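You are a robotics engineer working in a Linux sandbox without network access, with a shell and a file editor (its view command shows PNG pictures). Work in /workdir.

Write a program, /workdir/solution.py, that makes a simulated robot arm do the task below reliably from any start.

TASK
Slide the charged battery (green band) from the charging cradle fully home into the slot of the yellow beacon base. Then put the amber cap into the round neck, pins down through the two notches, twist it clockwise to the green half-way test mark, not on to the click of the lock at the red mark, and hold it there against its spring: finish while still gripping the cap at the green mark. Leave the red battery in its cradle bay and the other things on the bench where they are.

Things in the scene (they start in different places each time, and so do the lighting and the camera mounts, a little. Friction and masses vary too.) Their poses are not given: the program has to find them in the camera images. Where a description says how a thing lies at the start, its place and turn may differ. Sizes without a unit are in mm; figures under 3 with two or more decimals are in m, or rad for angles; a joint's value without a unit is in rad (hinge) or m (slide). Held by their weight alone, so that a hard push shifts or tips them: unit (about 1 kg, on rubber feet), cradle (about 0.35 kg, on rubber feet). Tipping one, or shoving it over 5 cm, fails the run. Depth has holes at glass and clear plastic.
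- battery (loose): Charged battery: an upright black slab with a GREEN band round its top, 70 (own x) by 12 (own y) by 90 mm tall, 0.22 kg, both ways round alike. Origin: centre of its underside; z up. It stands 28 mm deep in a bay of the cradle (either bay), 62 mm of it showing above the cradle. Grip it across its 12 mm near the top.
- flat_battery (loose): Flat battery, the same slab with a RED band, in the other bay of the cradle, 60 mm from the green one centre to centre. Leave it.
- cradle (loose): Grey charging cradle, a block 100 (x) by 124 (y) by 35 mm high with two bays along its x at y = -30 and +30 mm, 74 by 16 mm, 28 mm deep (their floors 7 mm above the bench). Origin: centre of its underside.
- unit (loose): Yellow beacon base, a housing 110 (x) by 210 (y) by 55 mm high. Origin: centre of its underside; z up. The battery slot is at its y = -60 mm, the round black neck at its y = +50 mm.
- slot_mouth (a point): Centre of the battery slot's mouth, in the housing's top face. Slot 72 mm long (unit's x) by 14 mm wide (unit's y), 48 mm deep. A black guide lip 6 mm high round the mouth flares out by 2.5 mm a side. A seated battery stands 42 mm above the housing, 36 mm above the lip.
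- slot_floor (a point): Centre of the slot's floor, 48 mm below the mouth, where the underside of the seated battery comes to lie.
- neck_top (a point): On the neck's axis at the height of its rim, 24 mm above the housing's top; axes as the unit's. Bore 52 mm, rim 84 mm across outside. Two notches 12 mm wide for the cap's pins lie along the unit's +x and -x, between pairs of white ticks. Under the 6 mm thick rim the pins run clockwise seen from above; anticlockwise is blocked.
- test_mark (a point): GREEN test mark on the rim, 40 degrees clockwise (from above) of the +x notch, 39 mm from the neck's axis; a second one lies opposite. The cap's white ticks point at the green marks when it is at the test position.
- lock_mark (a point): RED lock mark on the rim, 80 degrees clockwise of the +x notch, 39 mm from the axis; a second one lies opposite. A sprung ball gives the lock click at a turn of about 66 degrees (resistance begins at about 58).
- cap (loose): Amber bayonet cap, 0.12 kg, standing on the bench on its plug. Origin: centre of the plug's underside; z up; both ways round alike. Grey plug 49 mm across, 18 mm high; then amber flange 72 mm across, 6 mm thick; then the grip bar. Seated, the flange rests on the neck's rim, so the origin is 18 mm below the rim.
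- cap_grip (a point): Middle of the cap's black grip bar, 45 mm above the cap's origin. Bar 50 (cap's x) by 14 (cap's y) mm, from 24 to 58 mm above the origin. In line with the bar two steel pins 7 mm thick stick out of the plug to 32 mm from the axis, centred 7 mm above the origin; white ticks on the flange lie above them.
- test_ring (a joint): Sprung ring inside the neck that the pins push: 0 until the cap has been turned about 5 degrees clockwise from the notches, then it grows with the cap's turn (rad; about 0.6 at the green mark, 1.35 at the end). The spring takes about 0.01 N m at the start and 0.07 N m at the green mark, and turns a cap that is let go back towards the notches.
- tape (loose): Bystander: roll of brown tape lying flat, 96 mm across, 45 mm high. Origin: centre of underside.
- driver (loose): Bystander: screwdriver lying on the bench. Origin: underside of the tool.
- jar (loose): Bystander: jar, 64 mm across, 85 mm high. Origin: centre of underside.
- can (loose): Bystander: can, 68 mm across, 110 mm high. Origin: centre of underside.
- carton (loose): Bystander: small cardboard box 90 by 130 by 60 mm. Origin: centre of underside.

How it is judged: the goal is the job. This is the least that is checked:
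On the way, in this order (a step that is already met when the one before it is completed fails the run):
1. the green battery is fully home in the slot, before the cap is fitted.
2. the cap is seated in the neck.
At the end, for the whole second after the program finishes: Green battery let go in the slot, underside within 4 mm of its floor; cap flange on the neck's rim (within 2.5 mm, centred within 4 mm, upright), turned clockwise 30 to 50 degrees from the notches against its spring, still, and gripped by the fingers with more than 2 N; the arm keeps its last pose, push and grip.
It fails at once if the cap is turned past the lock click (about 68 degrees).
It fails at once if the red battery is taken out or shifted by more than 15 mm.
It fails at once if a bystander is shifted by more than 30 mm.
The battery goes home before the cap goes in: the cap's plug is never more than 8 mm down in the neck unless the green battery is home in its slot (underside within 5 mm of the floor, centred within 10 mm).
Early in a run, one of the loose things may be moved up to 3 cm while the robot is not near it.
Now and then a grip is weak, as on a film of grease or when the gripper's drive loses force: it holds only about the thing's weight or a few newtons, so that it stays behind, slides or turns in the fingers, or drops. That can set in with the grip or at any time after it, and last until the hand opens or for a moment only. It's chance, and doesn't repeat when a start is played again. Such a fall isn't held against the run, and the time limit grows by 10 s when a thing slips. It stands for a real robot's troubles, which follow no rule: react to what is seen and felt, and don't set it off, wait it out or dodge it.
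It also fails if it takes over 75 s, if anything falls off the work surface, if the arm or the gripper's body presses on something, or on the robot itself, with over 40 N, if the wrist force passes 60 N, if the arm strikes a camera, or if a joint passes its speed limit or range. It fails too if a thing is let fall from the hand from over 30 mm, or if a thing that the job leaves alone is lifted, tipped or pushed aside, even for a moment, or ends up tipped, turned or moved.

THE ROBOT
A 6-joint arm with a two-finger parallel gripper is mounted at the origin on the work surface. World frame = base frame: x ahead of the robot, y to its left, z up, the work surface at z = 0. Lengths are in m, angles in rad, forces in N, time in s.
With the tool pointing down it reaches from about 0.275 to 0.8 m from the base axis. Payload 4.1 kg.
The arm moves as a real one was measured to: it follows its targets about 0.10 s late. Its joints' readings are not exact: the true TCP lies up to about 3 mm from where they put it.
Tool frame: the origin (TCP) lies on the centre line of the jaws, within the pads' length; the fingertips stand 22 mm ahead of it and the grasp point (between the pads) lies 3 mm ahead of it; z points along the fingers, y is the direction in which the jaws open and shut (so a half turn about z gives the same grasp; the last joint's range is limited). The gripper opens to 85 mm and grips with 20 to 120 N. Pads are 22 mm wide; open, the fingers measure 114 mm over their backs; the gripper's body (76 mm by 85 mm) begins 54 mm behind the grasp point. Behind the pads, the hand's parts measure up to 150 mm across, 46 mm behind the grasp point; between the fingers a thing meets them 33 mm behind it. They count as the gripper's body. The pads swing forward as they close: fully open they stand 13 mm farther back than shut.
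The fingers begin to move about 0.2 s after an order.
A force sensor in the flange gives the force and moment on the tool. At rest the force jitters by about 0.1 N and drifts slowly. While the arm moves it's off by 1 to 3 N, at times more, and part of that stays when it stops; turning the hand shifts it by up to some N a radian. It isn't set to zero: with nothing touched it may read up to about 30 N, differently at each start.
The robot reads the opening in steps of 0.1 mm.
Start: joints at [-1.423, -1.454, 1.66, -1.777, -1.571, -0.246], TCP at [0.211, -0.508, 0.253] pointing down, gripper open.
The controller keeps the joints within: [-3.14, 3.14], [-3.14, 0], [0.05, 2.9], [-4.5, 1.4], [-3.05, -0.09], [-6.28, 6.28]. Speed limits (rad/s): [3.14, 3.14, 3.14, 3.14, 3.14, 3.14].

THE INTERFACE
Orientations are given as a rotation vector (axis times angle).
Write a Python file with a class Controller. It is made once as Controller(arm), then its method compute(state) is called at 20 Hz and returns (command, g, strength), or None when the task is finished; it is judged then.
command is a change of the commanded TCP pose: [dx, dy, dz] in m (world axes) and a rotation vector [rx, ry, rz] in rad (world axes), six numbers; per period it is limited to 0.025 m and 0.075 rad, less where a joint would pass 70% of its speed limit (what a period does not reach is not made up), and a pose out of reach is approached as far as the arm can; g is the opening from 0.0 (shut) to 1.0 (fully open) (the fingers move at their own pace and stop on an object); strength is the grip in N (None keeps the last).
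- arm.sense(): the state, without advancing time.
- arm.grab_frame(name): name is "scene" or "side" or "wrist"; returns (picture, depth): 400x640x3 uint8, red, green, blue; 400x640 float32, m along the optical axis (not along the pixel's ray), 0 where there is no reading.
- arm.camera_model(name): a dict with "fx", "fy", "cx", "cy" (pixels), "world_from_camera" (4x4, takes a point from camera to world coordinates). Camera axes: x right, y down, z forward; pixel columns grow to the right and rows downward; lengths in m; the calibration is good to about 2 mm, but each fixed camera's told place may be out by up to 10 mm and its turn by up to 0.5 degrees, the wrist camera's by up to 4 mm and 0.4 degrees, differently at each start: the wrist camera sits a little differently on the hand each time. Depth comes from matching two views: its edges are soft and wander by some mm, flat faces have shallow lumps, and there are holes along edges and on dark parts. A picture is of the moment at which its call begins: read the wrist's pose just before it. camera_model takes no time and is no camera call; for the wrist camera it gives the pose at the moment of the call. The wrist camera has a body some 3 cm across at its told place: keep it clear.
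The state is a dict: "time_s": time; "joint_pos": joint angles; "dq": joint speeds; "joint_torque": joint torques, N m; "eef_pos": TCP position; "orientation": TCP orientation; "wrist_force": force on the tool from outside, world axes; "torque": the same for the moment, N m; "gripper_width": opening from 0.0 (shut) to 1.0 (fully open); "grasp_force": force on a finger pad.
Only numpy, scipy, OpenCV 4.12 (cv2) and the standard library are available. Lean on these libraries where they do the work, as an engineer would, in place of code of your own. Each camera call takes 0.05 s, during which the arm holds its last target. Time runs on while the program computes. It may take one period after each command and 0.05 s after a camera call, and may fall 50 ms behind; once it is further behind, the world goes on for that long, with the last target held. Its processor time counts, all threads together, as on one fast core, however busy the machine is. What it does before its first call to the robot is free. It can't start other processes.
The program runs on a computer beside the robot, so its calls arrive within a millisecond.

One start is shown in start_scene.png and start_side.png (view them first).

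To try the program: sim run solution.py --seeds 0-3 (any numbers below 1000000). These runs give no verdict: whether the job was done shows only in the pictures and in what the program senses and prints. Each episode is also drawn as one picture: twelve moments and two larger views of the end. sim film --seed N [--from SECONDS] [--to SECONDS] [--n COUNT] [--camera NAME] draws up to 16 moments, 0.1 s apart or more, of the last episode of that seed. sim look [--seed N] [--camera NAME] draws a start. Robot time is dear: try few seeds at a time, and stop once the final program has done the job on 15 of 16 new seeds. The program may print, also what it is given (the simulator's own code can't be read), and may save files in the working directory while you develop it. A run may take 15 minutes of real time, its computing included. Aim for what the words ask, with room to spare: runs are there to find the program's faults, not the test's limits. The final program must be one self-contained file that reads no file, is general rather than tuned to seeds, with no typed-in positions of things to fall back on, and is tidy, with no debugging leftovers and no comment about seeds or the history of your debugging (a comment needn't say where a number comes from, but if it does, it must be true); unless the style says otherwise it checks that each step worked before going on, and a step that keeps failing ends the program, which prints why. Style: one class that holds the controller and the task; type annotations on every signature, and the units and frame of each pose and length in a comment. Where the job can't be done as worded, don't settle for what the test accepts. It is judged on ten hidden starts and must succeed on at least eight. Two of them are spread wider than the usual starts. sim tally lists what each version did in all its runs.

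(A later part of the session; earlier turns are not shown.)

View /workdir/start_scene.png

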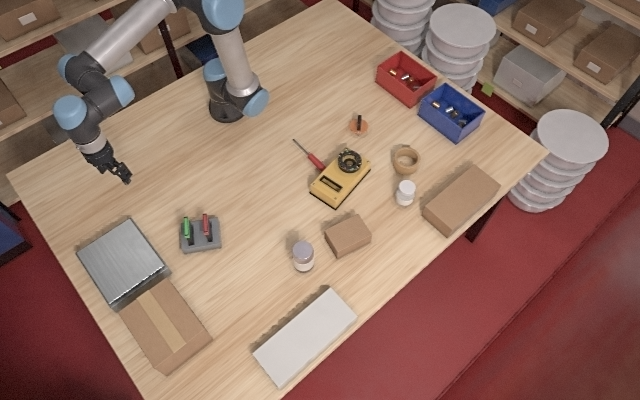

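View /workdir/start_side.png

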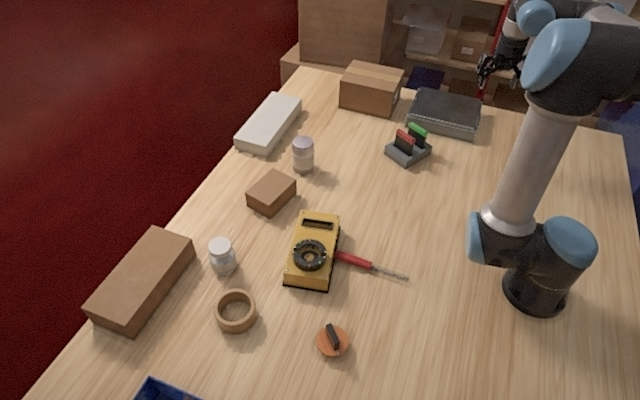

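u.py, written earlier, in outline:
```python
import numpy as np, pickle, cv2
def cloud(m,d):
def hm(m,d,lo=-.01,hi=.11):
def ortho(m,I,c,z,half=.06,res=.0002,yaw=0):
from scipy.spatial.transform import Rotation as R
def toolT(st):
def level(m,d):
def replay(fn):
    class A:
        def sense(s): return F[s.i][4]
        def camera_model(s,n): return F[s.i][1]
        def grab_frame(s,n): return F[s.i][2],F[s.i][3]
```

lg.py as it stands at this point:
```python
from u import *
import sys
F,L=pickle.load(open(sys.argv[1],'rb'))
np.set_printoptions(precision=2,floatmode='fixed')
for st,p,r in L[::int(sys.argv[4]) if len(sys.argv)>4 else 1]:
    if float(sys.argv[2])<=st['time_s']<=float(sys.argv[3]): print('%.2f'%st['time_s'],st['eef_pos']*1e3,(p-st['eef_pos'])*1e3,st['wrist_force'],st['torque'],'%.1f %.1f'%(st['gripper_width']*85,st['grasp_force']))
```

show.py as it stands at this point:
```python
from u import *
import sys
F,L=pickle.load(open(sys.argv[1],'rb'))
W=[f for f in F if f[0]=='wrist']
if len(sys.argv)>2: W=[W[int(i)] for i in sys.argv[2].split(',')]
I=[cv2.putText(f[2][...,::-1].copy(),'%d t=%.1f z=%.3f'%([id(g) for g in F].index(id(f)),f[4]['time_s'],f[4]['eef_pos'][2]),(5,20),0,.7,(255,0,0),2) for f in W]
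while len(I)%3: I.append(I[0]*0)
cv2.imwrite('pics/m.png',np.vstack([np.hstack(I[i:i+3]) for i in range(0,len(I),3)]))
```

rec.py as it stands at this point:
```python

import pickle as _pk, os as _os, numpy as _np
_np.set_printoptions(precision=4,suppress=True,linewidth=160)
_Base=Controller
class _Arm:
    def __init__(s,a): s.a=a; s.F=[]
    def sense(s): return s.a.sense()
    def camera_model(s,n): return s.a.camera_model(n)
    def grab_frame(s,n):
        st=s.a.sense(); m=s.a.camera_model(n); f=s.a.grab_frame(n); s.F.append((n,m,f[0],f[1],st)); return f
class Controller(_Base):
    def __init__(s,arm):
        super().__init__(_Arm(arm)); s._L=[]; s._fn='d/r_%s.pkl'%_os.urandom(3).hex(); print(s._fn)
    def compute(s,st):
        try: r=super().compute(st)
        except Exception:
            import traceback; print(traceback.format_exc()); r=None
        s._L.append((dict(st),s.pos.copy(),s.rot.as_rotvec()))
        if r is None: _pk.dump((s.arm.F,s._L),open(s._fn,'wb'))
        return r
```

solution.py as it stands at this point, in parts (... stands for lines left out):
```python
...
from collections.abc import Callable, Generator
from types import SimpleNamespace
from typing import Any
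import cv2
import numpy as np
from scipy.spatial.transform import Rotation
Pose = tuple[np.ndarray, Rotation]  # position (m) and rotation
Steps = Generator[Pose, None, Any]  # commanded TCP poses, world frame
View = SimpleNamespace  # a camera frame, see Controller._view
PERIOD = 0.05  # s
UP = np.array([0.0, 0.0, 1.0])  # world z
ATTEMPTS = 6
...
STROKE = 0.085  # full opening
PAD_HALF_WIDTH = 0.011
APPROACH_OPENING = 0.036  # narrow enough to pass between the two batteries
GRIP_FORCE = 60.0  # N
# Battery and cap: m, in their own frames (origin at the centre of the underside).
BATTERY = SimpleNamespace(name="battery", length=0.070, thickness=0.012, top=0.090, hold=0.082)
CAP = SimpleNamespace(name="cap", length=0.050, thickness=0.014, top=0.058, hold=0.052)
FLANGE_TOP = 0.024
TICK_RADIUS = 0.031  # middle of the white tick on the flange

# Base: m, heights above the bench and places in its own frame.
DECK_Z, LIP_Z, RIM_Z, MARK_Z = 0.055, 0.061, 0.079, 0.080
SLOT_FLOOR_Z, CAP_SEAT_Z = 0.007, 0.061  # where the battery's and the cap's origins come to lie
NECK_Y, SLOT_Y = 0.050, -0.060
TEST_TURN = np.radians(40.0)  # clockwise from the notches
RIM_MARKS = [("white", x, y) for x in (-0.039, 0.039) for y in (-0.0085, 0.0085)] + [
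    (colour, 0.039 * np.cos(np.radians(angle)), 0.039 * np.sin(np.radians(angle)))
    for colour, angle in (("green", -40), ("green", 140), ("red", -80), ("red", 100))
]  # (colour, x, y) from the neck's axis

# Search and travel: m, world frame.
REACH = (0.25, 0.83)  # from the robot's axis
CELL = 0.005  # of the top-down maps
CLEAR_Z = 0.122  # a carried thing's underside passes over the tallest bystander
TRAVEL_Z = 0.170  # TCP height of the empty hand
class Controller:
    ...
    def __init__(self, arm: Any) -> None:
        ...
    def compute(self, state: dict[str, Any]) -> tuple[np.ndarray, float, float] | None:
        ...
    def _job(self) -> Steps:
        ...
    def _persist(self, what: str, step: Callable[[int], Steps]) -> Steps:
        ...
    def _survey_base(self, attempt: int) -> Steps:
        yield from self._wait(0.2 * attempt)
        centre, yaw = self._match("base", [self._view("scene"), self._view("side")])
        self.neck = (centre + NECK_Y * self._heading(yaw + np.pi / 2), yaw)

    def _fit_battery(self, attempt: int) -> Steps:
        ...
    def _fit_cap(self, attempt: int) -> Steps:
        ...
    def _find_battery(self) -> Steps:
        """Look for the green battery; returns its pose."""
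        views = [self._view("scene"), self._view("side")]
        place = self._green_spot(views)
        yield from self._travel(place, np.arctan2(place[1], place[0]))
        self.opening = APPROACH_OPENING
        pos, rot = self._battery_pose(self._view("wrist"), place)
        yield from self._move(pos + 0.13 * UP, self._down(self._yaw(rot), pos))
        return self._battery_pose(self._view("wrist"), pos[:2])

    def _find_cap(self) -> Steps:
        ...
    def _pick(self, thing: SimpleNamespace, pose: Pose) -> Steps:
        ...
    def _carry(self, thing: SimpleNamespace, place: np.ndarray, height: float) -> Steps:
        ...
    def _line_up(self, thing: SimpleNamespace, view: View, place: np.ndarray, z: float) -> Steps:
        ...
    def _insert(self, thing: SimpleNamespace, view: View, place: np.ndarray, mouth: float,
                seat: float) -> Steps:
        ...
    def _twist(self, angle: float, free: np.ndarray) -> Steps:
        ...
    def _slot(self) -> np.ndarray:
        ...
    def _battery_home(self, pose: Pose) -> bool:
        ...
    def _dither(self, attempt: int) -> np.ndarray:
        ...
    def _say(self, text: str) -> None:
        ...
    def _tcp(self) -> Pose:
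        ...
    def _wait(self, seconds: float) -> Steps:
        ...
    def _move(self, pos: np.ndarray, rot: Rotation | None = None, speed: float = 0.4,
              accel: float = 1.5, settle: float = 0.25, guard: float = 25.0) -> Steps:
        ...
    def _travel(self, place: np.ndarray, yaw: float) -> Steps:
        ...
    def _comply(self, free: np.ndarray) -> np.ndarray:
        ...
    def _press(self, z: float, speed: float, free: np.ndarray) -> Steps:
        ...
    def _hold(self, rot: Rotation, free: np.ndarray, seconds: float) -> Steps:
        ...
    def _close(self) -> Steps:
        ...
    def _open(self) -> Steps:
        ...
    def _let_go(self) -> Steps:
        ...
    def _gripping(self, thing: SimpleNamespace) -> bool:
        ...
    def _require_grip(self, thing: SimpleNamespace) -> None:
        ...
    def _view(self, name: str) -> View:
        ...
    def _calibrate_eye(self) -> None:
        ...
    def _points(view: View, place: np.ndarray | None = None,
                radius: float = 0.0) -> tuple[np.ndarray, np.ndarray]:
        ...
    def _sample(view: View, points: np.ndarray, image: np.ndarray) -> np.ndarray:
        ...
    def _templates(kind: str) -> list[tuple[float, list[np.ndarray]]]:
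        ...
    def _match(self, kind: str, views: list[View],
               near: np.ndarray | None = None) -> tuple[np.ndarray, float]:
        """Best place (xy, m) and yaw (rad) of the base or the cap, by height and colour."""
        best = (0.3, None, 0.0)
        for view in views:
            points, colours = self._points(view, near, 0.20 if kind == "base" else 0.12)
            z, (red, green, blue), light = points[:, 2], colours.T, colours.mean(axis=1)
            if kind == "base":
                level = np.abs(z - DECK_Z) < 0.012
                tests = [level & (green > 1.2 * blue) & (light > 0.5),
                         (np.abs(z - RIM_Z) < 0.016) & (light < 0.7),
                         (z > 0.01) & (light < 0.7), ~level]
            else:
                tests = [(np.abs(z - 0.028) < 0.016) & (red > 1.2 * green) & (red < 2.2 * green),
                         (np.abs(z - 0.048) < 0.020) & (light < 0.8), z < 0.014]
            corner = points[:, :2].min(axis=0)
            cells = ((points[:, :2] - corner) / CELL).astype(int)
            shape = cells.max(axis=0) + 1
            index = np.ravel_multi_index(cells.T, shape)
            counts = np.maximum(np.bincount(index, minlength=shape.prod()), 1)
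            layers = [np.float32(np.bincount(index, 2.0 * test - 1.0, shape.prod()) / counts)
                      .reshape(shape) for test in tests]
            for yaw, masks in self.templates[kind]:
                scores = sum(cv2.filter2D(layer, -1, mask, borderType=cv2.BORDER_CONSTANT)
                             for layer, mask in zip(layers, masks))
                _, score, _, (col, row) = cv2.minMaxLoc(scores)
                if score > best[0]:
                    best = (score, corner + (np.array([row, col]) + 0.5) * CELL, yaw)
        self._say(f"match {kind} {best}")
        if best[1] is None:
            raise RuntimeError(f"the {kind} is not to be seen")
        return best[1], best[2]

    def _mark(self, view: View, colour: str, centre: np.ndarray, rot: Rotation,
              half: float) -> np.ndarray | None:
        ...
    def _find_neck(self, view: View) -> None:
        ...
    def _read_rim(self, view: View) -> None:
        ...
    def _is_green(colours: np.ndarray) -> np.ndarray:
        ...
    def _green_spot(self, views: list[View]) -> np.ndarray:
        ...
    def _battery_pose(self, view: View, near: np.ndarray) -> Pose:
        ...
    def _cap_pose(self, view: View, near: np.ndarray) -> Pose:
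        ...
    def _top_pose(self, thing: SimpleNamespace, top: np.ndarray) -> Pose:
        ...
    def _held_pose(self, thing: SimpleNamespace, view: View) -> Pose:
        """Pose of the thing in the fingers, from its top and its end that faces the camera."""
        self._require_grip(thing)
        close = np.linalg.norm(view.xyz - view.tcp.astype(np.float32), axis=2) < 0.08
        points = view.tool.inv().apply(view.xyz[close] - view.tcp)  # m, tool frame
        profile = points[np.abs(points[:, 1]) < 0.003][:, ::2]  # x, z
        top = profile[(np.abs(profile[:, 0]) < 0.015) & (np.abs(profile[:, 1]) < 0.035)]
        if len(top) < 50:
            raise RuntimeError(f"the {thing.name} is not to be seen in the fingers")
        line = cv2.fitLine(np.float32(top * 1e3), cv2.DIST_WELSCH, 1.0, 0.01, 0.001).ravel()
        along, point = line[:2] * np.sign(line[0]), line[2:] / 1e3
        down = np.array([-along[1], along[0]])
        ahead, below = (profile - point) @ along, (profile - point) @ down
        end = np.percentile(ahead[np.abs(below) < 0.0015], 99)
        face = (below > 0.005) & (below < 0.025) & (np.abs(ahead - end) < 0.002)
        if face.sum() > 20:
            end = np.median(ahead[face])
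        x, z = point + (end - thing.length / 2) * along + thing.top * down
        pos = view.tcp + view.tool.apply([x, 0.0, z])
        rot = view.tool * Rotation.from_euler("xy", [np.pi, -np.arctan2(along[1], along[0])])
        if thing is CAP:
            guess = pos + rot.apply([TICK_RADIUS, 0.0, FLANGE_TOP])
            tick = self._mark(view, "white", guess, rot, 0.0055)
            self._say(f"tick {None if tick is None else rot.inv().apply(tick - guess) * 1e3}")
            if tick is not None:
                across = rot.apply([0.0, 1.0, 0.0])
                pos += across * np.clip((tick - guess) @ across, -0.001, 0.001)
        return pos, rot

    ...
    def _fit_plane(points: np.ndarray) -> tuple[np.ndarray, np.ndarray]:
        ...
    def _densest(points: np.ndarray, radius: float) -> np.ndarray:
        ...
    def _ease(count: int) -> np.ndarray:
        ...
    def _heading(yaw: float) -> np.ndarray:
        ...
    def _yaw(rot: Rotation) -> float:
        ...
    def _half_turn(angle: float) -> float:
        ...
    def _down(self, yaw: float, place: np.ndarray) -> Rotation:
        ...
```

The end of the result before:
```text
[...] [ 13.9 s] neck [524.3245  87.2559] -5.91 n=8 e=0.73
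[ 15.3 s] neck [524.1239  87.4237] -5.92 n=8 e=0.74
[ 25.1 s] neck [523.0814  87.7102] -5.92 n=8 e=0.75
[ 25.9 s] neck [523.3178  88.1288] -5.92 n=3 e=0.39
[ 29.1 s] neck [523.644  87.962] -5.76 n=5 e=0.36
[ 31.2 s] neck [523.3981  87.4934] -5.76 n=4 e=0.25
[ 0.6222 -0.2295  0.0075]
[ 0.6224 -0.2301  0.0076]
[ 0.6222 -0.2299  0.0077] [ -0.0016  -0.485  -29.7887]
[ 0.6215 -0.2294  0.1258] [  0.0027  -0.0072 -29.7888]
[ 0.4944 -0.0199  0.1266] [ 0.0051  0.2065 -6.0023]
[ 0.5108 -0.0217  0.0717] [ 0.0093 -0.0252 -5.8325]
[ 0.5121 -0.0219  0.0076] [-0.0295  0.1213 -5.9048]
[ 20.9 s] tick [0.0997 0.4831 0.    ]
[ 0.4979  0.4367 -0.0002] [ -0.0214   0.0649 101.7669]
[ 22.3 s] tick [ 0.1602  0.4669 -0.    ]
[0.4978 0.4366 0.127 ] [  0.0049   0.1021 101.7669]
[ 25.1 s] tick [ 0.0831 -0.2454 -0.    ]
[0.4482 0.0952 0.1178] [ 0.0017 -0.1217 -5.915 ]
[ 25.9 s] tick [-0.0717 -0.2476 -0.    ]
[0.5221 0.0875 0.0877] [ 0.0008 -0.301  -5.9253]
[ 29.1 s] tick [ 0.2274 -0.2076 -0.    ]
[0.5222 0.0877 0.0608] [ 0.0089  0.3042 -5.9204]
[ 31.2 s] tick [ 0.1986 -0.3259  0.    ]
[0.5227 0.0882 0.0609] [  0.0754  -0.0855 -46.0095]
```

```bash
cd /workdir; python3 - <<'E'
from u import *
from solution import *
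import solution
for fn,ids,n in (('d/r002.pkl',(8,9,10,11,17),(np.array([.5238,.0875]),np.radians(-5.9))),('d/p1.pkl',(5,6,7),(np.array([.6535,-.0466]),np.radians(-4.4)))):
  C,V,F,L=replay(fn)
  rz=R.from_euler('z',n[1]); Vs=[V(i) for i in ids]
  for Z in (.079,.080,.081):
    print('Z',Z)
    for v in Vs:
        S=[C._mark(v,c,rz.apply([x,y,0])+[*n[0],Z],rz,.005) for c,x,y in RIM_MARKS]
        if any(s is None for s in S): continue
        S=rz.inv().apply(np.array(S)-[*n[0],0])[:,:2]*1e3; m=S.mean(0); S-=m
        print(m.round(2),abs(S[:4]).mean(0).round(2),np.hypot(*S[4:].T).round(2),np.degrees(np.arctan2(S[4:,1],S[4:,0])).round(1))
E
```

```text
Z 0.079
[-0.11  0.31] [38.34  8.5 ] [39.09 38.86 39.14 38.99] [-40.1 140.1 -80.3 100.2]
[-0.04  0.44] [38.49  8.52] [39.23 39.04 39.15 39.07] [-40.1 140.  -80.1 100.1]
[-0.04  0.56] [38.64  8.55] [39.3  39.17 39.3  39.16] [-40.2 140.1 -80.2 100.1]
[-0.05  0.44] [38.51  8.52] [39.23 39.07 39.17 39.03] [-40.2 139.9 -80.1 100.1]
[-0.74  0.07] [38.48  8.46] [39.07 38.99 39.15 39.  ] [-40.1 140.1 -80.1 100. ]
Z 0.08
[ 0.13 -0.08] [38.19  8.47] [38.94 38.7  38.98 38.83] [-40.1 140.1 -80.2 100.2]
[ 0.35 -0.06] [38.28  8.48] [39.03 38.85 38.95 38.87] [-40.2 140.  -80.1 100.1]
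[ 0.55 -0.19] [38.34  8.49] [39.   38.86 39.   38.86] [-40.2 140.1 -80.2 100.1]
[ 0.33 -0.04] [38.31  8.47] [39.03 38.88 38.97 38.83] [-40.2 139.9 -80.1 100.1]
[-0.73  0.14] [38.3   8.42] [38.88 38.8  38.96 38.81] [-40.1 140.1 -80.1 100. ]
Z 0.081
[ 0.37 -0.47] [38.03  8.44] [38.78 38.54 38.82 38.67] [-40.1 140.1 -80.2 100.2]
[ 0.75 -0.55] [38.07  8.43] [38.82 38.65 38.75 38.66] [-40.2 140.  -80.1 100.1]
[ 1.14 -0.94] [38.03  8.42] [38.69 38.55 38.7  38.56] [-40.2 140.1 -80.2 100.1]
[ 0.71 -0.53] [38.11  8.43] [38.84 38.68 38.78 38.64] [-40.2 139.9 -80.1 100.1]
[-0.73  0.2 ] [38.11  8.38] [38.7  38.61 38.77 38.63] [-40.1 140.1 -80.1 100. ]
Z 0.079
[-0.17  0.04] [38.66  8.59] [39.24 39.14 39.16 39.24] [-40.1 140.  -80.1  99.9]
[-0.35  0.22] [38.81  8.6 ] [39.45 39.36 39.33 39.46] [-40.  139.9 -80.1  99.8]
Z 0.08
[0.12 0.01] [38.51  8.55] [39.09 38.98 39.01 39.09] [-40.1 140.  -80.1  99.9]
[-0.41  0.47] [38.59  8.54] [39.22 39.14 39.1  39.23] [-40.  139.9 -80.1  99.8]
Z 0.081
[ 0.41 -0.02] [38.36  8.52] [38.94 38.83 38.85 38.94] [-40.1 140.  -80.1  99.9]
[-0.48  0.72] [38.37  8.49] [39.   38.92 38.88 39.01] [-40.  139.9 -80.1  99.8]
```

```bash
cd /workdir; python3 - <<'E'
s=open('solution.py').read()
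s=s.replace("(-0.039, 0.039) for y","(-0.0384, 0.0384) for y").replace("0.061, 0.079, 0.080","0.061, 0.079, 0.0795")
s=s.replace("""                across = rot.apply([0.0, 1.0, 0.0])
                pos += across * np.clip((tick - guess) @ across, -0.001, 0.001)
""","""                pos += np.clip(tick - guess, -0.001, 0.001)
""")
s=s.replace("""                    best = (score, corner + (np.array([row, col]) + 0.5) * CELL, yaw)
""","""                    best = (score, corner + (np.array([row, col]) + 0.5) * CELL, yaw)
            if best[0] > 0.65:
                break
""").replace('[self._view("scene"), self._view("side")]','[self._view("side"), self._view("scene")]')
open('solution.py','w').write(s)
E
cat solution.py rec.py > dev.py; sim run dev.py --seeds 10-15
```

```text
seed 10: ran (33.12 s, 2.62 s of it while the program computed)
  peaks (forces smoothed over 0.04 s; joint_speed as a share of its limit): {'wrist_N': 8.4, 'joint_speed': 0.37}
  printed:
    d/r_eaf1ef.pkl
    [  0.1 s] match base (0.6363096833229065, array([0.6476, 0.0069]), np.float64(6.073745796940266))
    [  8.7 s] match base (0.574554443359375, array([0.6433, 0.0045]), np.float64(6.073745796940266))
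    [  8.7 s] neck [655.161   52.5789] -12.18 n=8 e=0.38
    [  8.7 s] held [-1.4257 -0.     83.2909] [-0.0177  0.0013]
    [  9.6 s] neck [655.3003  52.4338] -12.21 n=8 e=0.28
    [  9.6 s] held [-1.5278 -0.     82.8827] [ 0.3407 -0.0781]
    [ 11.6 s] gap 45.0 force [1.2521 2.8301 0.3429]
    [ 11.6 s] fitting the battery: it stuck 45 mm short of its seat
    [ 12.7 s] match base (0.5975868105888367, array([0.6462, 0.0062]), np.float64(6.073745796940266))
    [ 12.7 s] neck [655.1295  52.5048] -12.19 n=8 e=0.47
    [ 12.7 s] held [-1.4353  0.     83.2624] [ 0.1738 -0.0387]
    [ 13.6 s] neck [655.3292  52.5187] -12.18 n=8 e=0.31
    [ 13.6 s] held [-1.3774 -0.     82.8856] [-0.099  0.017]
    [ 15.6 s] gap 45.0 force [ 0.1264  2.2695 -0.123 ]
    [ 15.6 s] fitting the battery: it stuck 45 mm short of its seat
    [ 16.7 s] match base (0.6037461757659912, array([0.6432, 0.0063]), np.float64(6.073745796940266))
    [ 16.7 s] neck [655.1436  52.4998] -12.22 n=8 e=0.42
    [ 16.7 s] held [-1.8559 -0.     83.2328] [ 0.198  -0.0458]
    [ 17.6 s] neck [655.2805  52.4658] -12.20 n=8 e=0.33
    [ 17.6 s] held [-1.9033  0.     82.9002] [ 0.1071 -0.0249]
    [ 19.7 s] gap 45.1 force [0.6613 2.7207 0.5032]
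    [ 19.7 s] fitting the battery: it stuck 45 mm short of its seat
    [ 20.8 s] match base (0.609387993812561, array([0.6434, 0.0062]), np.float64(6.073745796940266))
    [ 20.8 s] neck [655.1796  52.4738] -12.22 n=8 e=0.43
    [ 20.8 s] held [-1.6678 -0.     83.2717] [ 0.0868 -0.0206]
    [ 21.6 s] neck [655.2753  52.5761] -12.20 n=8 e=0.32
    [ 21.6 s] held [-1.3111  0.     82.8767] [-0.1091  0.0206]
    [ 23.7 s] gap 45.1 force [0.6945 2.8702 0.7419]
    [ 23.7 s] fitting the battery: it stuck 45 mm short of its seat
    [ 24.8 s] match base (0.6028815507888794, array([0.642 , 0.0065]), np.float64(6.073745796940266))
    [ 24.8 s] neck [655.1644  52.4949] -12.21 n=8 e=0.40
    [ 24.8 s] held [-2.2194  0.     83.2403] [ 0.5708 -0.1231]
    [ 25.7 s] neck [655.297   52.4577] -12.18 n=8 e=0.30
    [ 25.7 s] held [-1.6004 -0.     82.8883] [-0.4652  0.1   ]
    [ 27.7 s] gap 45.1 force [0.7798 2.6213 0.5717]
    [ 27.7 s] fitting the battery: it stuck 45 mm short of its seat
    [ 28.8 s] match base (0.6081242561340332, array([0.6459, 0.0063]), np.float64(6.073745796940266))
    [ 28.8 s] neck [655.1892  52.4626] -12.20 n=8 e=0.43
    [ 28.8 s] held [-2.3126  0.     83.2228] [ 0.6876 -0.1508]
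    [ 29.7 s] neck [655.28    52.4875] -12.20 n=8 e=0.31
    [ 29.7 s] held [-2.0865 -0.     82.8499] [-0.1665  0.0328]
    [ 31.8 s] gap 45.0 force [-0.0111  2.9628  0.6079]
    [ 31.8 s] fitting the battery: it stuck 45 mm short of its seat
    [ 31.8 s] stopped: fitting the battery failed 6 times
seed 11: ran (28.37 s, 1.07 s of it while the program computed)
  peaks (forces smoothed over 0.04 s; joint_speed as a share of its limit): {'wrist_N': 8.7, 'joint_speed': 0.36}
  printed:
    d/r_a883f7.pkl
    [  0.1 s] match base (0.828498363494873, array([0.5576, 0.042 ]), np.float64(0.10471975511965978))
    [  8.1 s] match base (0.6855230927467346, array([0.5545, 0.0296]), np.float64(0.10471975511965978))
    [  8.1 s] neck [549.5143  74.3775] 6.55 n=8 e=0.22
    [  8.1 s] held [-3.7957  0.     82.3731] [-0.006  -0.0159]
    [  9.1 s] neck [549.6597  74.2557] 6.55 n=8 e=0.22
    [  9.1 s] held [-3.8096 -0.     82.1159] [-0.0658 -0.0305]
    [ 12.8 s] gap 0.8 force [-0.1993 -0.1685  6.0799]
    [ 14.1 s] neck [549.6149  74.3513] 6.57 n=8 e=0.15
    [ 14.1 s] battery home, underside +0.7 mm from the floor
    [ 14.2 s] match cap (0.9304629564285278, array([0.5425, 0.3898]), np.float64(0.5235987755982988))
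    [ 16.3 s] match cap (0.9035063982009888, array([0.5353, 0.3924]), np.float64(0.5235987755982988))
    [ 18.5 s] tick [ 0.0243 -0.0863 -0.    ]
    [ 18.9 s] tick [-0.0246 -0.0643 -0.    ]
    [ 21.3 s] tick [ 0.1213 -0.0832 -0.    ]
    [ 21.3 s] held [-1.2448  0.0832 51.8946] [0.2426 0.0247]
    [ 22.0 s] neck [549.5373  74.4846] 6.57 n=3 e=0.29
    [ 22.0 s] tick [-0.0761 -0.0524 -0.    ]
    [ 22.0 s] held [-0.7739  0.0524 51.7795] [-0.6426 -0.0818]
    [ 24.8 s] tick [ 0.1083 -0.0444 -0.    ]
    [ 24.8 s] gap 0.3 force [-0.7925 -0.4085  5.3593]
    [ 27.0 s] neck [549.6974  74.1542] 6.57 n=4 e=0.20
    [ 27.0 s] tick [ 0.6911 -0.5226 -0.    ]
    [ 27.0 s] cap 40.0 deg +0.3 mm off [ 0.0433 -0.0759] grip 60
seed 12: ran (30.46 s, 1.86 s of it while the program computed)
  peaks (forces smoothed over 0.04 s; joint_speed as a share of its limit): {'wrist_N': 10.07, 'joint_speed': 0.37}
  printed:
    d/r_16bc99.pkl
    [  0.1 s] match base (0.5377297401428223, array([0.5575, 0.0642]), np.float64(0.10471975511965978))
    [  9.1 s] match base (0.7344655394554138, array([0.5786, 0.0718]), np.float64(0.10471975511965978))
    [  9.1 s] neck [577.2782 120.2194] 6.31 n=8 e=0.49
    [  9.1 s] held [-0.729  -0.     80.9989] [-0.28   -0.0366]
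    [ 10.0 s] neck [577.075  120.3189] 6.39 n=8 e=0.58
    [ 10.0 s] held [-0.4701 -0.     81.3067] [-0.0149 -0.0111]
    [ 13.6 s] gap 1.5 force [-0.2335 -0.2898  6.4523]
    [ 15.0 s] neck [577.0014 120.1693] 6.39 n=8 e=0.55
    [ 15.0 s] battery home, underside +1.3 mm from the floor
    [ 15.1 s] match cap (0.9219424724578857, array([0.3876, 0.2412]), np.float64(1.7453292519943295))
    [ 17.6 s] match cap (0.9288825392723083, array([0.3851, 0.2337]), np.float64(1.7453292519943295))
    [ 19.8 s] tick [0.0903 0.876  0.    ]
    [ 20.2 s] tick [0.0347 0.8817 0.    ]
    [ 23.6 s] tick [ 0.4124 -0.199   0.    ]
    [ 23.6 s] held [-1.3813  0.199  52.0606] [-0.0622 -0.0089]
    [ 24.2 s] neck [577.1307 119.2897] 6.39 n=3 e=0.22
    [ 24.2 s] tick [ 0.2994 -0.143   0.    ]
    [ 24.2 s] held [-1.2826  0.143  52.217 ] [-0.1083 -0.0134]
    [ 27.0 s] tick [ 0.2058 -0.1094  0.    ]
    [ 27.0 s] gap 0.9 force [-0.385  -0.5117  5.966 ]
    [ 29.1 s] neck [577.4059 119.0177] 6.39 n=4 e=0.51
    [ 29.1 s] tick [ 0.3272 -0.3931 -0.    ]
    [ 29.1 s] cap 40.0 deg +1.0 mm off [-0.1207  0.4623] grip 61
seed 13: ran (29.11 s, 1.11 s of it while the program computed)
  peaks (forces smoothed over 0.04 s; joint_speed as a share of its limit): {'wrist_N': 10.2, 'joint_speed': 0.35}
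  printed:
    d/r_be2a2a.pkl
    [  0.1 s] match base (0.7604209184646606, array([0.5976, 0.1329]), np.float64(6.178465552059927))
    [  7.9 s] match base (0.3423048257827759, array([0.5928, 0.1405]), np.float64(6.178465552059927))
    [  7.9 s] neck [599.929  190.9578] -8.44 n=8 e=0.48
    [  7.9 s] held [-0.9485  0.     81.8064] [-0.1063  0.0114]
    [  8.8 s] neck [600.0692 190.9378] -8.43 n=8 e=0.52
    [  8.8 s] held [-1.173   0.     81.9373] [ 0.1607 -0.0204]
    [ 12.4 s] gap 1.4 force [ 0.1032 -0.6039  6.8681]
    [ 13.8 s] neck [600.0641 190.8364] -8.44 n=8 e=0.49
    [ 13.8 s] battery home, underside +1.3 mm from the floor
    [ 13.8 s] match cap (0.9211394190788269, array([0.5025, 0.3211]), np.float64(1.3962634015954636))
    [ 16.3 s] match cap (0.9218200445175171, array([0.5001, 0.3238]), np.float64(1.3962634015954636))
    [ 18.5 s] tick [0.1183 0.4845 0.    ]
    [ 18.9 s] tick [ 0.3197  0.5033 -0.    ]
    [ 22.1 s] tick [ 0.5299 -0.2858 -0.    ]
    [ 22.1 s] held [-0.642   0.2858 51.782 ] [-0.0621  0.0155]
    [ 22.8 s] neck [600.1086 189.9305] -8.44 n=3 e=0.38
    [ 22.8 s] tick [ 0.4787 -0.3205 -0.    ]
    [ 22.8 s] held [-0.5182  0.3205 51.8551] [-0.1473  0.0301]
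    [ 25.6 s] tick [ 0.4243 -0.2159  0.    ]
    [ 25.6 s] gap 0.8 force [ 0.2372 -0.3519  7.3441]
    [ 27.7 s] neck [600.1132 189.8354] -8.44 n=4 e=0.52
    [ 27.7 s] tick [ 1.0683 -0.3974 -0.    ]
    [ 27.7 s] cap 40.0 deg +0.9 mm off [0.0175 0.3415] grip 61
seed 14: ran (27.66 s, 1.01 s of it while the program computed)
  peaks (forces smoothed over 0.04 s; joint_speed as a share of its limit): {'wrist_N': 14.34, 'joint_speed': 0.36}
  printed:
    d/r_3c2744.pkl
    [  0.1 s] match base (0.7866024971008301, array([0.4976, 0.0288]), np.float64(0.20943951023931956))
    [  8.0 s] match base (0.7057029008865356, array([0.4932, 0.0315]), np.float64(0.20943951023931956))
    [  8.0 s] neck [486.1431  79.5497] 12.11 n=8 e=0.37
    [  8.0 s] held [-2.4695  0.     81.4439] [0.3495 0.0645]
    [  8.9 s] neck [486.297   79.5682] 12.11 n=8 e=0.35
    [  8.9 s] held [-2.3733  0.     81.3937] [ 0.0343 -0.0081]
    [ 12.6 s] gap 1.1 force [-0.3831  0.6564  6.9346]
    [ 14.0 s] neck [486.216   79.5523] 12.12 n=8 e=0.34
    [ 14.0 s] battery home, underside +0.9 mm from the floor
    [ 14.1 s] match cap (0.8711544275283813, array([0.3727, 0.2208]), np.float64(1.2217304763960306))
    [ 15.8 s] match cap (0.9058902263641357, array([0.3656, 0.2233]), np.float64(1.0471975511965976))
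    [ 18.0 s] tick [0.4094 0.0602 0.    ]
    [ 18.4 s] tick [0.542  0.0714 0.    ]
    [ 20.7 s] tick [ 0.5104 -0.1656 -0.    ]
    [ 20.7 s] held [-1.3716  0.1656 52.3358] [0.3526 0.0737]
    [ 21.3 s] neck [486.3407  79.267 ] 12.12 n=3 e=0.25
    [ 21.3 s] tick [ 0.4866 -0.1878 -0.    ]
    [ 21.3 s] held [-1.4805  0.1878 52.2947] [0.1328 0.0228]
    [ 24.2 s] tick [ 0.4021 -0.1496  0.    ]
    [ 24.2 s] gap 0.5 force [-0.5468 -0.0485  6.5181]
    [ 26.3 s] neck [486.5209  78.8285] 12.12 n=4 e=0.29
    [ 26.3 s] tick [ 0.8207 -0.3897 -0.    ]
    [ 26.3 s] cap 40.0 deg +0.6 mm off [-0.1371 -0.0127] grip 60
seed 15: ran (28.53 s, 1.78 s of it while the program computed)
  peaks (forces smoothed over 0.04 s; joint_speed as a share of its limit): {'wrist_N': 12.83, 'joint_speed': 0.43}
  printed:
    d/r_a0c0a0.pkl
    [  0.1 s] match base (0.531306266784668, array([ 0.5025, -0.0102]), np.float64(5.969026041820607))
    [  8.1 s] match base (0.7236608862876892, array([ 0.4971, -0.0323]), np.float64(6.073745796940266))
    [  8.1 s] neck [510.5217  11.8281] -15.94 n=8 e=0.35
    [  8.1 s] held [-1.4662  0.     82.2697] [ 0.0043 -0.0058]
    [  9.0 s] neck [510.7687  11.4689] -15.94 n=8 e=0.23
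    [  9.0 s] held [-1.6593  0.     81.933 ] [ 0.1613 -0.0546]
    [ 12.8 s] gap 0.4 force [1.0176 0.4667 5.8276]
    [ 14.2 s] neck [510.6635  11.5581] -15.94 n=8 e=0.28
    [ 14.2 s] battery home, underside +0.3 mm from the floor
    [ 14.3 s] match cap (0.9195531606674194, array([0.4825, 0.3333]), np.float64(2.2689280275926285))
    [ 16.4 s] match cap (0.9042742252349854, array([0.4853, 0.3309]), np.float64(2.443460952792061))
    [ 18.5 s] tick [ 0.2548 -0.7117  0.    ]
    [ 18.9 s] tick [ 0.2159 -0.7548 -0.    ]
    [ 21.4 s] tick [ 0.1637 -0.4602  0.    ]
    [ 21.4 s] held [-1.7606  0.4602 52.6072] [ 0.0725 -0.0191]
    [ 22.0 s] neck [510.6025  12.559 ] -15.94 n=3 e=0.16
    [ 22.0 s] tick [-0.3053 -0.4577 -0.    ]
    [ 22.0 s] held [-1.7506  0.4577 52.4584] [-0.0078  0.002 ]
    [ 25.0 s] tick [ 0.1577 -0.4134 -0.    ]
    [ 25.0 s] gap -0.6 force [-0.1836 -0.3265  5.4878]
    [ 27.2 s] neck [510.6255  12.1809] -15.94 n=4 e=0.15
    [ 27.2 s] tick [ 0.1679 -0.5758 -0.    ]
    [ 27.2 s] cap 40.0 deg -0.5 mm off [0.4311 1.0644] grip 61
seed 10 drawn, picture: /workdir/pics/film_10_10.png
seed 11 drawn, picture: /workdir/pics/film_10_11.png
seed 12 drawn, picture: /workdir/pics/film_10_12.png
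seed 13 drawn, picture: /workdir/pics/film_10_13.png
seed 14 drawn, picture: /workdir/pics/film_10_14.png
seed 15 drawn, picture: /workdir/pics/film_10_15.png
6 run
```

```bash
cd /workdir; python3 lg.py d/r_eaf1ef.pkl 9.9 11.8; echo; python3 lg.py d/r_be2a2a.pkl 9.2 12.4 2; python3 show.py d/r_eaf1ef.pkl 5,6,7; cp pics/m.png pics/m2.png;  python3 show.py d/r_be2a2a.pkl 5,6,7,14,15,16; python3 -c "
import cv2,numpy as np
cv2.imwrite('pics/m.png',np.vstack([cv2.imread('pics/m2.png'),cv2.imread('pics/m.png')]))"
```

View /workdir/pics/m.png

```text
9.91 [632.95 -55.26 148.11] [ 0.22 -0.07 -0.22] [2.01 7.91 3.09] [-0.28  0.22 -0.19] 11.1 59.6
9.96 [632.95 -55.25 147.71] [ 0.22 -0.07  0.18] [1.96 8.18 3.90] [-0.30  0.24 -0.19] 11.1 59.6
10.01 [632.99 -55.26 147.61] [ 0.18 -0.07  0.28] [2.03 8.22 3.93] [-0.28  0.23 -0.21] 11.1 59.6
10.06 [633.01 -55.28 147.64] [ 0.15 -0.04 -0.25] [2.04 8.08 4.06] [-0.31  0.23 -0.20] 11.1 59.6
10.11 [633.01 -55.28 147.58] [ 0.16 -0.05 -0.69] [1.80 7.97 3.82] [-0.28  0.24 -0.20] 11.1 59.6
10.16 [633.06 -55.29 147.42] [ 0.11 -0.03 -1.03] [2.04 8.20 3.92] [-0.27  0.22 -0.17] 11.1 59.6
10.21 [633.05 -55.28 147.04] [ 0.12 -0.04 -1.15] [2.06 8.37 3.66] [-0.28  0.22 -0.20] 11.1 59.6
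10.26 [633.04 -55.28 146.55] [ 0.13 -0.04 -1.16] [2.40 8.04 3.60] [-0.29  0.23 -0.19] 11.1 59.6
10.31 [633.03 -55.28 146.05] [ 0.14 -0.04 -1.16] [2.29 8.48 3.47] [-0.30  0.24 -0.17] 11.1 59.6
10.36 [633.03 -55.28 145.54] [ 0.14 -0.05 -1.15] [2.30 8.60 3.19] [-0.29  0.22 -0.20] 11.1 59.6
10.41 [633.03 -55.30 145.07] [ 0.14 -0.02 -1.18] [2.45 8.68 3.40] [-0.30  0.22 -0.23] 11.1 59.6
10.46 [633.02 -55.28 144.56] [ 0.15 -0.05 -1.17] [2.56 8.31 2.93] [-0.29  0.21 -0.21] 11.1 59.6
10.51 [633.02 -55.29 144.04] [ 0.15 -0.04 -1.16] [2.06 8.30 3.14] [-0.28  0.22 -0.19] 11.1 59.6
10.56 [633.02 -55.29 143.57] [ 0.14 -0.03 -1.19] [2.18 8.05 3.13] [-0.28  0.21 -0.21] 11.1 59.6
10.61 [633.03 -55.26 143.04] [ 0.14 -0.06 -1.16] [2.32 8.29 3.39] [-0.28  0.22 -0.18] 11.1 59.6
10.66 [633.03 -55.29 142.56] [ 0.14 -0.04 -1.17] [2.39 8.01 3.59] [-0.27  0.21 -0.18] 11.1 59.6
10.71 [633.03 -55.27 142.07] [ 0.14 -0.06 -1.18] [2.47 7.85 3.47] [-0.30  0.22 -0.18] 11.1 59.6
10.76 [633.02 -55.29 141.54] [ 0.15 -0.03 -1.15] [2.26 8.01 3.99] [-0.29  0.23 -0.18] 11.1 59.6
10.81 [633.03 -55.29 141.05] [ 0.14 -0.04 -1.16] [2.99 7.97 4.56] [-0.32  0.24 -0.18] 11.1 59.6
10.86 [633.03 -55.27 140.57] [ 0.14 -0.05 -1.18] [2.46 7.78 3.69] [-0.28  0.25 -0.15] 11.1 59.6
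10.91 [633.02 -55.27 140.04] [ 0.15 -0.05 -1.15] [2.21 8.00 4.25] [-0.29  0.23 -0.19] 11.1 59.6
10.96 [633.03 -55.27 139.54] [ 0.14 -0.05 -1.15] [2.37 7.93 3.96] [-0.30  0.26 -0.17] 11.1 59.6
11.01 [633.02 -55.27 139.04] [ 0.15 -0.05 -1.15] [2.19 8.13 4.10] [-0.30  0.25 -0.18] 11.1 59.6
11.06 [633.01 -55.26 138.52] [ 0.15 -0.07 -1.13] [1.74 8.04 3.60] [-0.29  0.22 -0.19] 11.1 59.6
11.11 [633.02 -55.28 138.05] [ 0.15 -0.04 -1.17] [1.93 8.12 4.18] [-0.29  0.23 -0.19] 11.1 59.6
11.16 [633.04 -55.29 137.58] [ 0.13 -0.04 -2.44] [2.50 8.78 5.44] [-0.10  0.20 -0.21] 11.1 59.9
11.21 [633.16 -55.29 137.25] [ 0.00 -0.03 -2.08] [ 0.85  9.58 11.96] [ 0.05  0.81 -0.22] 11.1 60.7
11.26 [633.36 -55.28 136.88] [-0.18 -0.02 -1.74] [ 4.13 10.15  6.01] [ 0.38 -0.41 -0.22] 11.1 59.8
11.31 [633.25 -55.00 135.78] [-0.05 -0.26 -0.68] [ 3.29 11.16  6.00] [ 0.86 -0.07 -0.23] 11.1 60.0
11.36 [633.19 -54.85 135.28] [ 0.03 -0.38 -0.23] [ 3.41 11.15  4.27] [ 0.85 -0.09 -0.19] 11.1 59.7
11.41 [633.16 -54.81 135.04] [ 0.07 -0.38 -0.05] [ 3.11 11.35  4.30] [ 0.78 -0.05 -0.19] 11.1 59.7
11.46 [633.16 -54.76 134.95] [ 0.08 -0.39 -0.02] [ 3.04 11.35  4.30] [ 0.76 -0.01 -0.20] 11.1 59.7
11.51 [633.19 -54.72 134.87] [ 0.06 -0.40  0.01] [ 3.26 11.19  4.64] [ 0.75  0.01 -0.19] 11.1 59.7
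11.56 [633.19 -54.73 134.78] [ 0.07 -0.36  0.04] [ 3.02 10.84  4.30] [ 0.72  0.01 -0.19] 11.1 59.7
11.61 [633.19 -54.71 134.75] [ 0.07 -0.38  0.94] [ 3.29 10.91  4.41] [ 0.65  0.03 -0.18] 11.1 59.7
11.71 [633.20 -54.69 134.70] [ 0.06 -0.40  3.55] [ 3.22 10.69  3.84] [ 0.60  0.00 -0.18] 11.1 59.7
11.76 [633.09 -54.67 134.99] [ 0.17 -0.43  7.37] [ 3.12 10.65  2.09] [ 0.60 -0.03 -0.19] 11.1 59.6

9.20 [584.94  81.95 146.82] [0.19 0.00 0.11] [-0.65 10.47  1.06] [ 0.04  0.10 -0.30] 11.1 59.3
9.30 [584.98  81.93 146.68] [ 0.16  0.02 -0.25] [-0.38 10.35  0.98] [ 0.03  0.10 -0.30] 11.1 59.3
9.40 [585.01  81.94 146.49] [ 0.12  0.01 -1.06] [-0.70 10.63  1.34] [ 0.03  0.10 -0.29] 11.1 59.3
9.50 [585.01  81.94 145.64] [ 0.13  0.01 -1.20] [-0.39 10.28  1.24] [ 0.02  0.09 -0.32] 11.1 59.3
9.60 [585.00  81.94 144.62] [ 0.14  0.01 -1.19] [-0.10 10.46  1.76] [ 0.03  0.10 -0.31] 11.1 59.3
9.70 [585.00  81.93 143.63] [ 0.13  0.02 -1.19] [ 0.24 10.27  1.99] [ 0.04  0.13 -0.30] 11.1 59.3
9.80 [585.00  81.95 142.65] [ 0.14  0.00 -1.21] [-0.01 10.35  2.41] [ 0.05  0.13 -0.31] 11.1 59.3
9.90 [585.00  81.94 141.65] [ 0.13  0.01 -1.21] [ 0.37 10.79  2.08] [ 0.05  0.13 -0.31] 11.1 59.3
10.00 [584.99  81.96 140.62] [ 0.14 -0.01 -1.18] [-0.02 10.60  2.12] [ 0.04  0.12 -0.31] 11.1 59.3
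10.10 [585.00  81.92 139.65] [ 0.13  0.03 -1.21] [-0.16 10.69  2.04] [ 0.03  0.11 -0.29] 11.1 59.3
10.20 [585.01  81.94 138.63] [ 0.13  0.01 -1.19] [-0.28 10.92  1.34] [ 0.04  0.10 -0.31] 11.1 59.3
10.30 [585.00  81.93 137.63] [ 0.13  0.02 -1.19] [-0.41 11.11  1.59] [ 0.03  0.10 -0.32] 11.1 59.3
10.40 [585.02  81.94 136.64] [ 0.12  0.01 -2.45] [-0.11 10.92  2.09] [ 0.03 -0.01 -0.31] 11.1 59.3
10.50 [585.08  81.94 135.13] [ 0.05  0.01 -4.44] [-0.33 10.44  2.48] [ 0.02  0.05 -0.31] 11.1 59.3
10.60 [585.05  81.92 131.96] [ 0.08  0.03 -4.78] [0.40 9.60 1.75] [ 0.03 -0.03 -0.29] 11.1 59.3
10.70 [585.04  81.93 128.49] [ 0.10  0.02 -4.80] [ 0.64 10.81  2.27] [ 0.01 -0.04 -0.31] 11.1 59.3
10.80 [585.06  81.94 125.00] [ 0.08  0.01 -4.81] [ 0.45 10.77  1.00] [ 0.01 -0.06 -0.30] 11.1 59.3
10.90 [585.06  81.93 121.50] [ 0.07  0.02 -4.81] [ 0.78 10.86  1.39] [ 0.01 -0.10 -0.33] 11.1 59.3
11.00 [585.06  81.95 118.02] [ 0.08  0.00 -4.83] [ 0.37 11.04  1.68] [ 0.01 -0.08 -0.32] 11.1 59.3
11.10 [585.06  81.94 114.52] [ 0.08  0.01 -4.83] [ 0.24 10.76  1.71] [-0.00 -0.09 -0.32] 11.1 59.3
11.20 [585.09  81.93 111.03] [ 0.05  0.02 -4.84] [ 0.72 10.45  1.55] [ 0.01 -0.11 -0.29] 11.1 59.3
11.30 [585.08  81.93 107.52] [ 0.06  0.03 -4.83] [ 0.66 11.46  2.32] [ 0.00 -0.11 -0.32] 11.1 59.3
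11.40 [585.09  81.92 104.03] [ 0.05  0.04 -4.84] [ 0.54 10.53  1.83] [-0.03 -0.13 -0.31] 11.1 59.3
11.50 [585.11  81.91 100.56] [ 0.03  0.04 -4.88] [-0.16 10.59  1.45] [-0.07 -0.15 -0.31] 11.1 59.3
11.60 [585.09  81.90  97.05] [ 0.05  0.06 -4.86] [ 0.38 10.52  1.62] [-0.08 -0.17 -0.31] 11.1 59.3
11.70 [585.11  81.90  93.64] [ 0.03  0.06 -2.15] [0.61 9.50 1.68] [-0.08 -0.21 -0.30] 11.1 59.3
11.80 [585.09  81.91  91.80] [ 0.05  0.05 -1.01] [0.61 9.67 1.93] [-0.09 -0.24 -0.28] 11.1 59.3
11.90 [585.10  81.90  90.97] [ 0.04  0.05 -0.88] [1.13 9.54 2.03] [-0.10 -0.18 -0.30] 11.1 59.3
12.00 [585.23  81.87  90.51] [-0.09  0.08 -0.72] [-2.06  9.83 10.22] [-0.12  0.79 -0.32] 11.1 60.4
12.10 [585.35  81.86  90.46] [-0.27  0.08 -0.49] [-3.48  9.64 13.55] [-0.11  1.22 -0.29] 11.1 60.9
12.20 [585.31  81.83  90.48] [-0.27  0.09 -0.37] [-2.12  9.68 11.00] [-0.11  0.84 -0.30] 11.1 60.9
12.30 [585.26  81.83  90.52] [-0.22  0.09 -0.33] [-0.97  9.48  8.86] [-0.12  0.45 -0.30] 11.1 60.6
12.40 [585.23  81.83  90.55] [-0.19  0.09 -0.34] [-0.27  9.74  7.85] [-0.11  0.28 -0.29] 11.1 60.5
```

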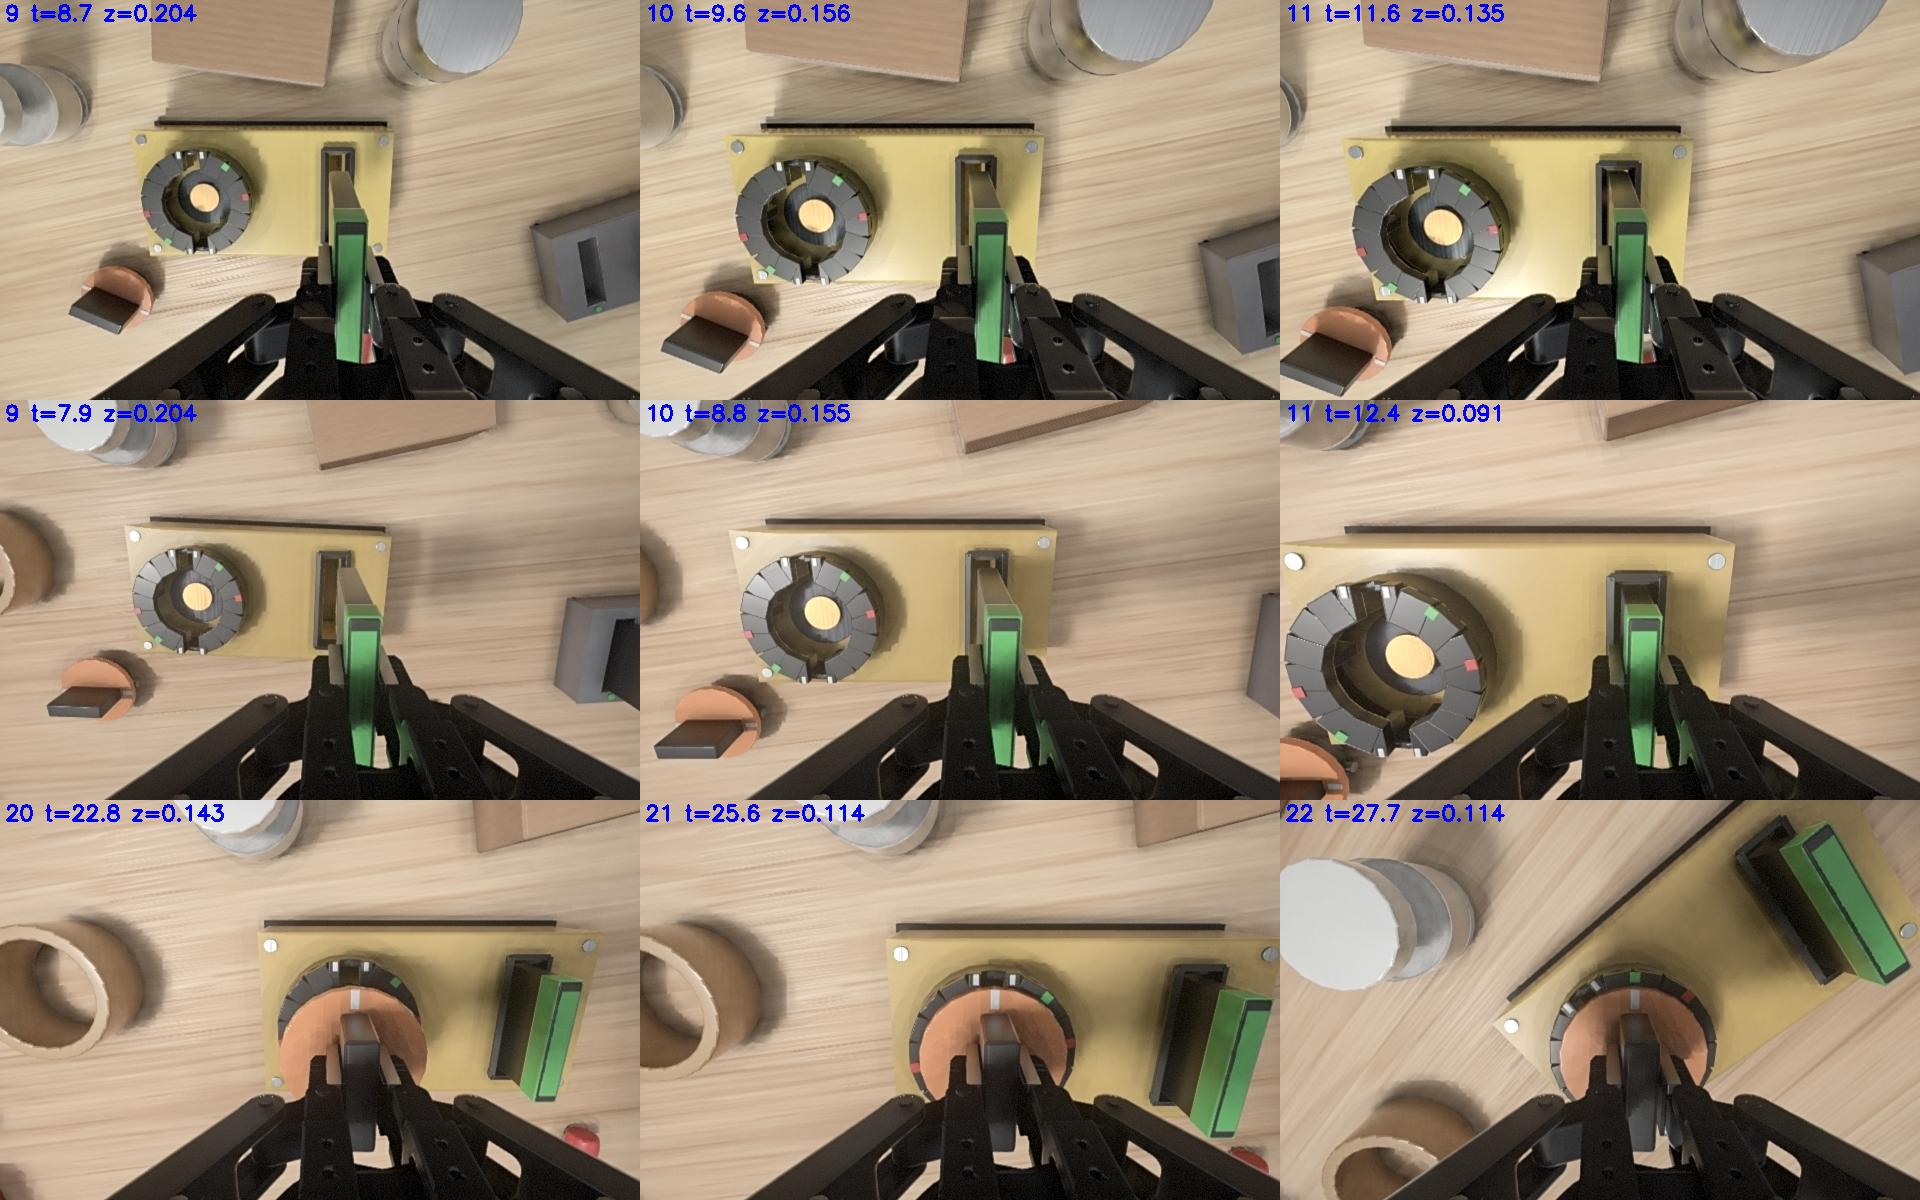

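```bash
cd /workdir; python3 - <<'E'
from u import *
from solution import *
for fn,n in (('eaf1ef',(655.2,52.5,-12.2)),('a883f7',(549.6,74.3,6.55)),('16bc99',(577.1,120.3,6.39)),('be2a2a',(600,190.9,-8.43)),('3c2744',(486.3,79.5,12.1)),('a0c0a0',(510.7,11.5,-15.94))):
  C,V,F,L=replay('d/r_%s.pkl'%fn); print(fn,C.eye_shift*1e3)
  for i in (0,):
    v=V(i);p=v.tool.inv().apply(v.xyz[v.xyz[...,2]>0]-v.tcp);p=p[(abs(p[:,2]+.01)<.008)&(abs(p[:,0]-.002)<.005)]
    print(' pads',[round(np.median(p[abs(p[:,1]-s*.0425)<.004,1])*1e3,2) for s in (-1,1)],F[0][4]['gripper_width']*85)
  rz=R.from_euler('z',n[2],True); c=np.array(n[:2])/1e3
  for i in (9,10,11):
    v=V(i)
    S=[C._mark(v,k,rz.apply([x,y,0])+[*c,MARK_Z],rz,.005) for k,x,y in RIM_MARKS]
    ok=[s is not None for s in S]; A=np.array([complex(x,y) for k,x,y in RIM_MARKS])[ok]; B=np.array([complex(*s[:2]) for s in S if s is not None]);A-=A.mean();B-=B.mean()
    k=abs(np.vdot(A,B)/np.vdot(A,A)); z=v.xyz[...,2]; d=np.hypot(v.xyz[...,0]-c[0],v.xyz[...,1]-c[1])
    q=rz.inv().apply(np.nan_to_num(v.xyz.reshape(-1,3))-[*c,0]); deck=q[(abs(q[:,0])<.045)&(abs(q[:,1]+.07)<.015),2]
    print('  tcp %.3f k %.4f rim %.2f deck %.2f dz %.2f'%(v.tcp[2],k,np.median(z[(d>.03)&(d<.038)])*1e3,np.median(deck)*1e3,(v.origin[2]-F[i][1]['world_from_camera'][2,3])*1e3), 'tilt',np.degrees(R.from_matrix(v.axes@F[i][1]['world_from_camera'][:3,:3].T).as_rotvec()).round(2))
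E
```

```text
eaf1ef [ 2.1308  2.159  -0.    ]
 pads [np.float64(-42.2), np.float64(42.2)] 85.04578454332554
  tcp 0.204 k 0.9921 rim 78.56 deck 234.40 dz -4.84 tilt [-0.31  0.4   0.  ]
  tcp 0.156 k 0.9948 rim 78.55 deck 186.71 dz -4.42 tilt [-0.31  0.39 -0.  ]
  tcp 0.135 k 0.9945 rim 78.52 deck 164.82 dz -4.21 tilt [-0.31  0.39  0.  ]
a883f7 [ 3.1493 -0.3152 -0.    ]
 pads [np.float64(-42.57), np.float64(42.55)] 85.04578454332554
  tcp 0.204 k 0.9986 rim 79.07 deck 233.68 dz -3.45 tilt [ 0.19  0.31 -0.  ]
  tcp 0.155 k 1.0018 rim 79.03 deck 186.65 dz -3.27 tilt [0.2 0.3 0. ]
  tcp 0.090 k 1.0030 rim 78.95 deck 118.28 dz -2.98 tilt [0.19 0.31 0.  ]
16bc99 [-0.9886 -0.2968 -0.    ]
 pads [np.float64(-43.03), np.float64(43.02)] 85.04578454332554
  tcp 0.204 k 1.0079 rim 79.58 deck 241.45 dz -4.83 tilt [-0.33  0.25  0.  ]
  tcp 0.154 k 1.0125 rim 79.61 deck 187.05 dz -5.10 tilt [-0.33  0.25 -0.  ]
  tcp 0.090 k 1.0157 rim 79.44 deck 121.16 dz -5.26 tilt [-0.34  0.23  0.  ]
be2a2a [ 1.0216 -1.5828 -0.    ]
 pads [np.float64(-42.89), np.float64(42.89)] 85.04578454332554
  tcp 0.204 k 1.0092 rim 79.46 deck 244.60 dz -4.77 tilt [0.04 0.52 0.  ]
  tcp 0.155 k 1.0110 rim 79.45 deck 187.40 dz -4.91 tilt [0.03 0.51 0.  ]
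  tcp 0.091 k 1.0145 rim 79.35 deck 120.43 dz -5.02 tilt [ 0.03  0.49 -0.  ]
3c2744 [ 2.32   -1.2792 -0.    ]
 pads [np.float64(-42.7), np.float64(42.76)] 85.04578454332554
  tcp 0.204 k 1.0041 rim 79.16 deck 239.65 dz -4.53 tilt [-0.32  0.37 -0.  ]
  tcp 0.154 k 1.0050 rim 79.18 deck 186.66 dz -4.50 tilt [-0.33  0.37 -0.  ]
  tcp 0.089 k 1.0054 rim 79.13 deck 118.17 dz -4.35 tilt [-0.33  0.35 -0.  ]
a0c0a0 [-1.6042  3.4897 -0.    ]
 pads [np.float64(-42.35), np.float64(42.33)] 85.04578454332554
  tcp 0.204 k 0.9940 rim 79.36 deck 220.70 dz -7.86 tilt [-0.33  0.07 -0.  ]
  tcp 0.155 k 0.9960 rim 78.62 deck 186.76 dz -7.50 tilt [-0.31  0.05 -0.  ]
  tcp 0.089 k 0.9910 rim 78.47 deck 118.38 dz -6.95 tilt [-0.32  0.04 -0.  ]
```

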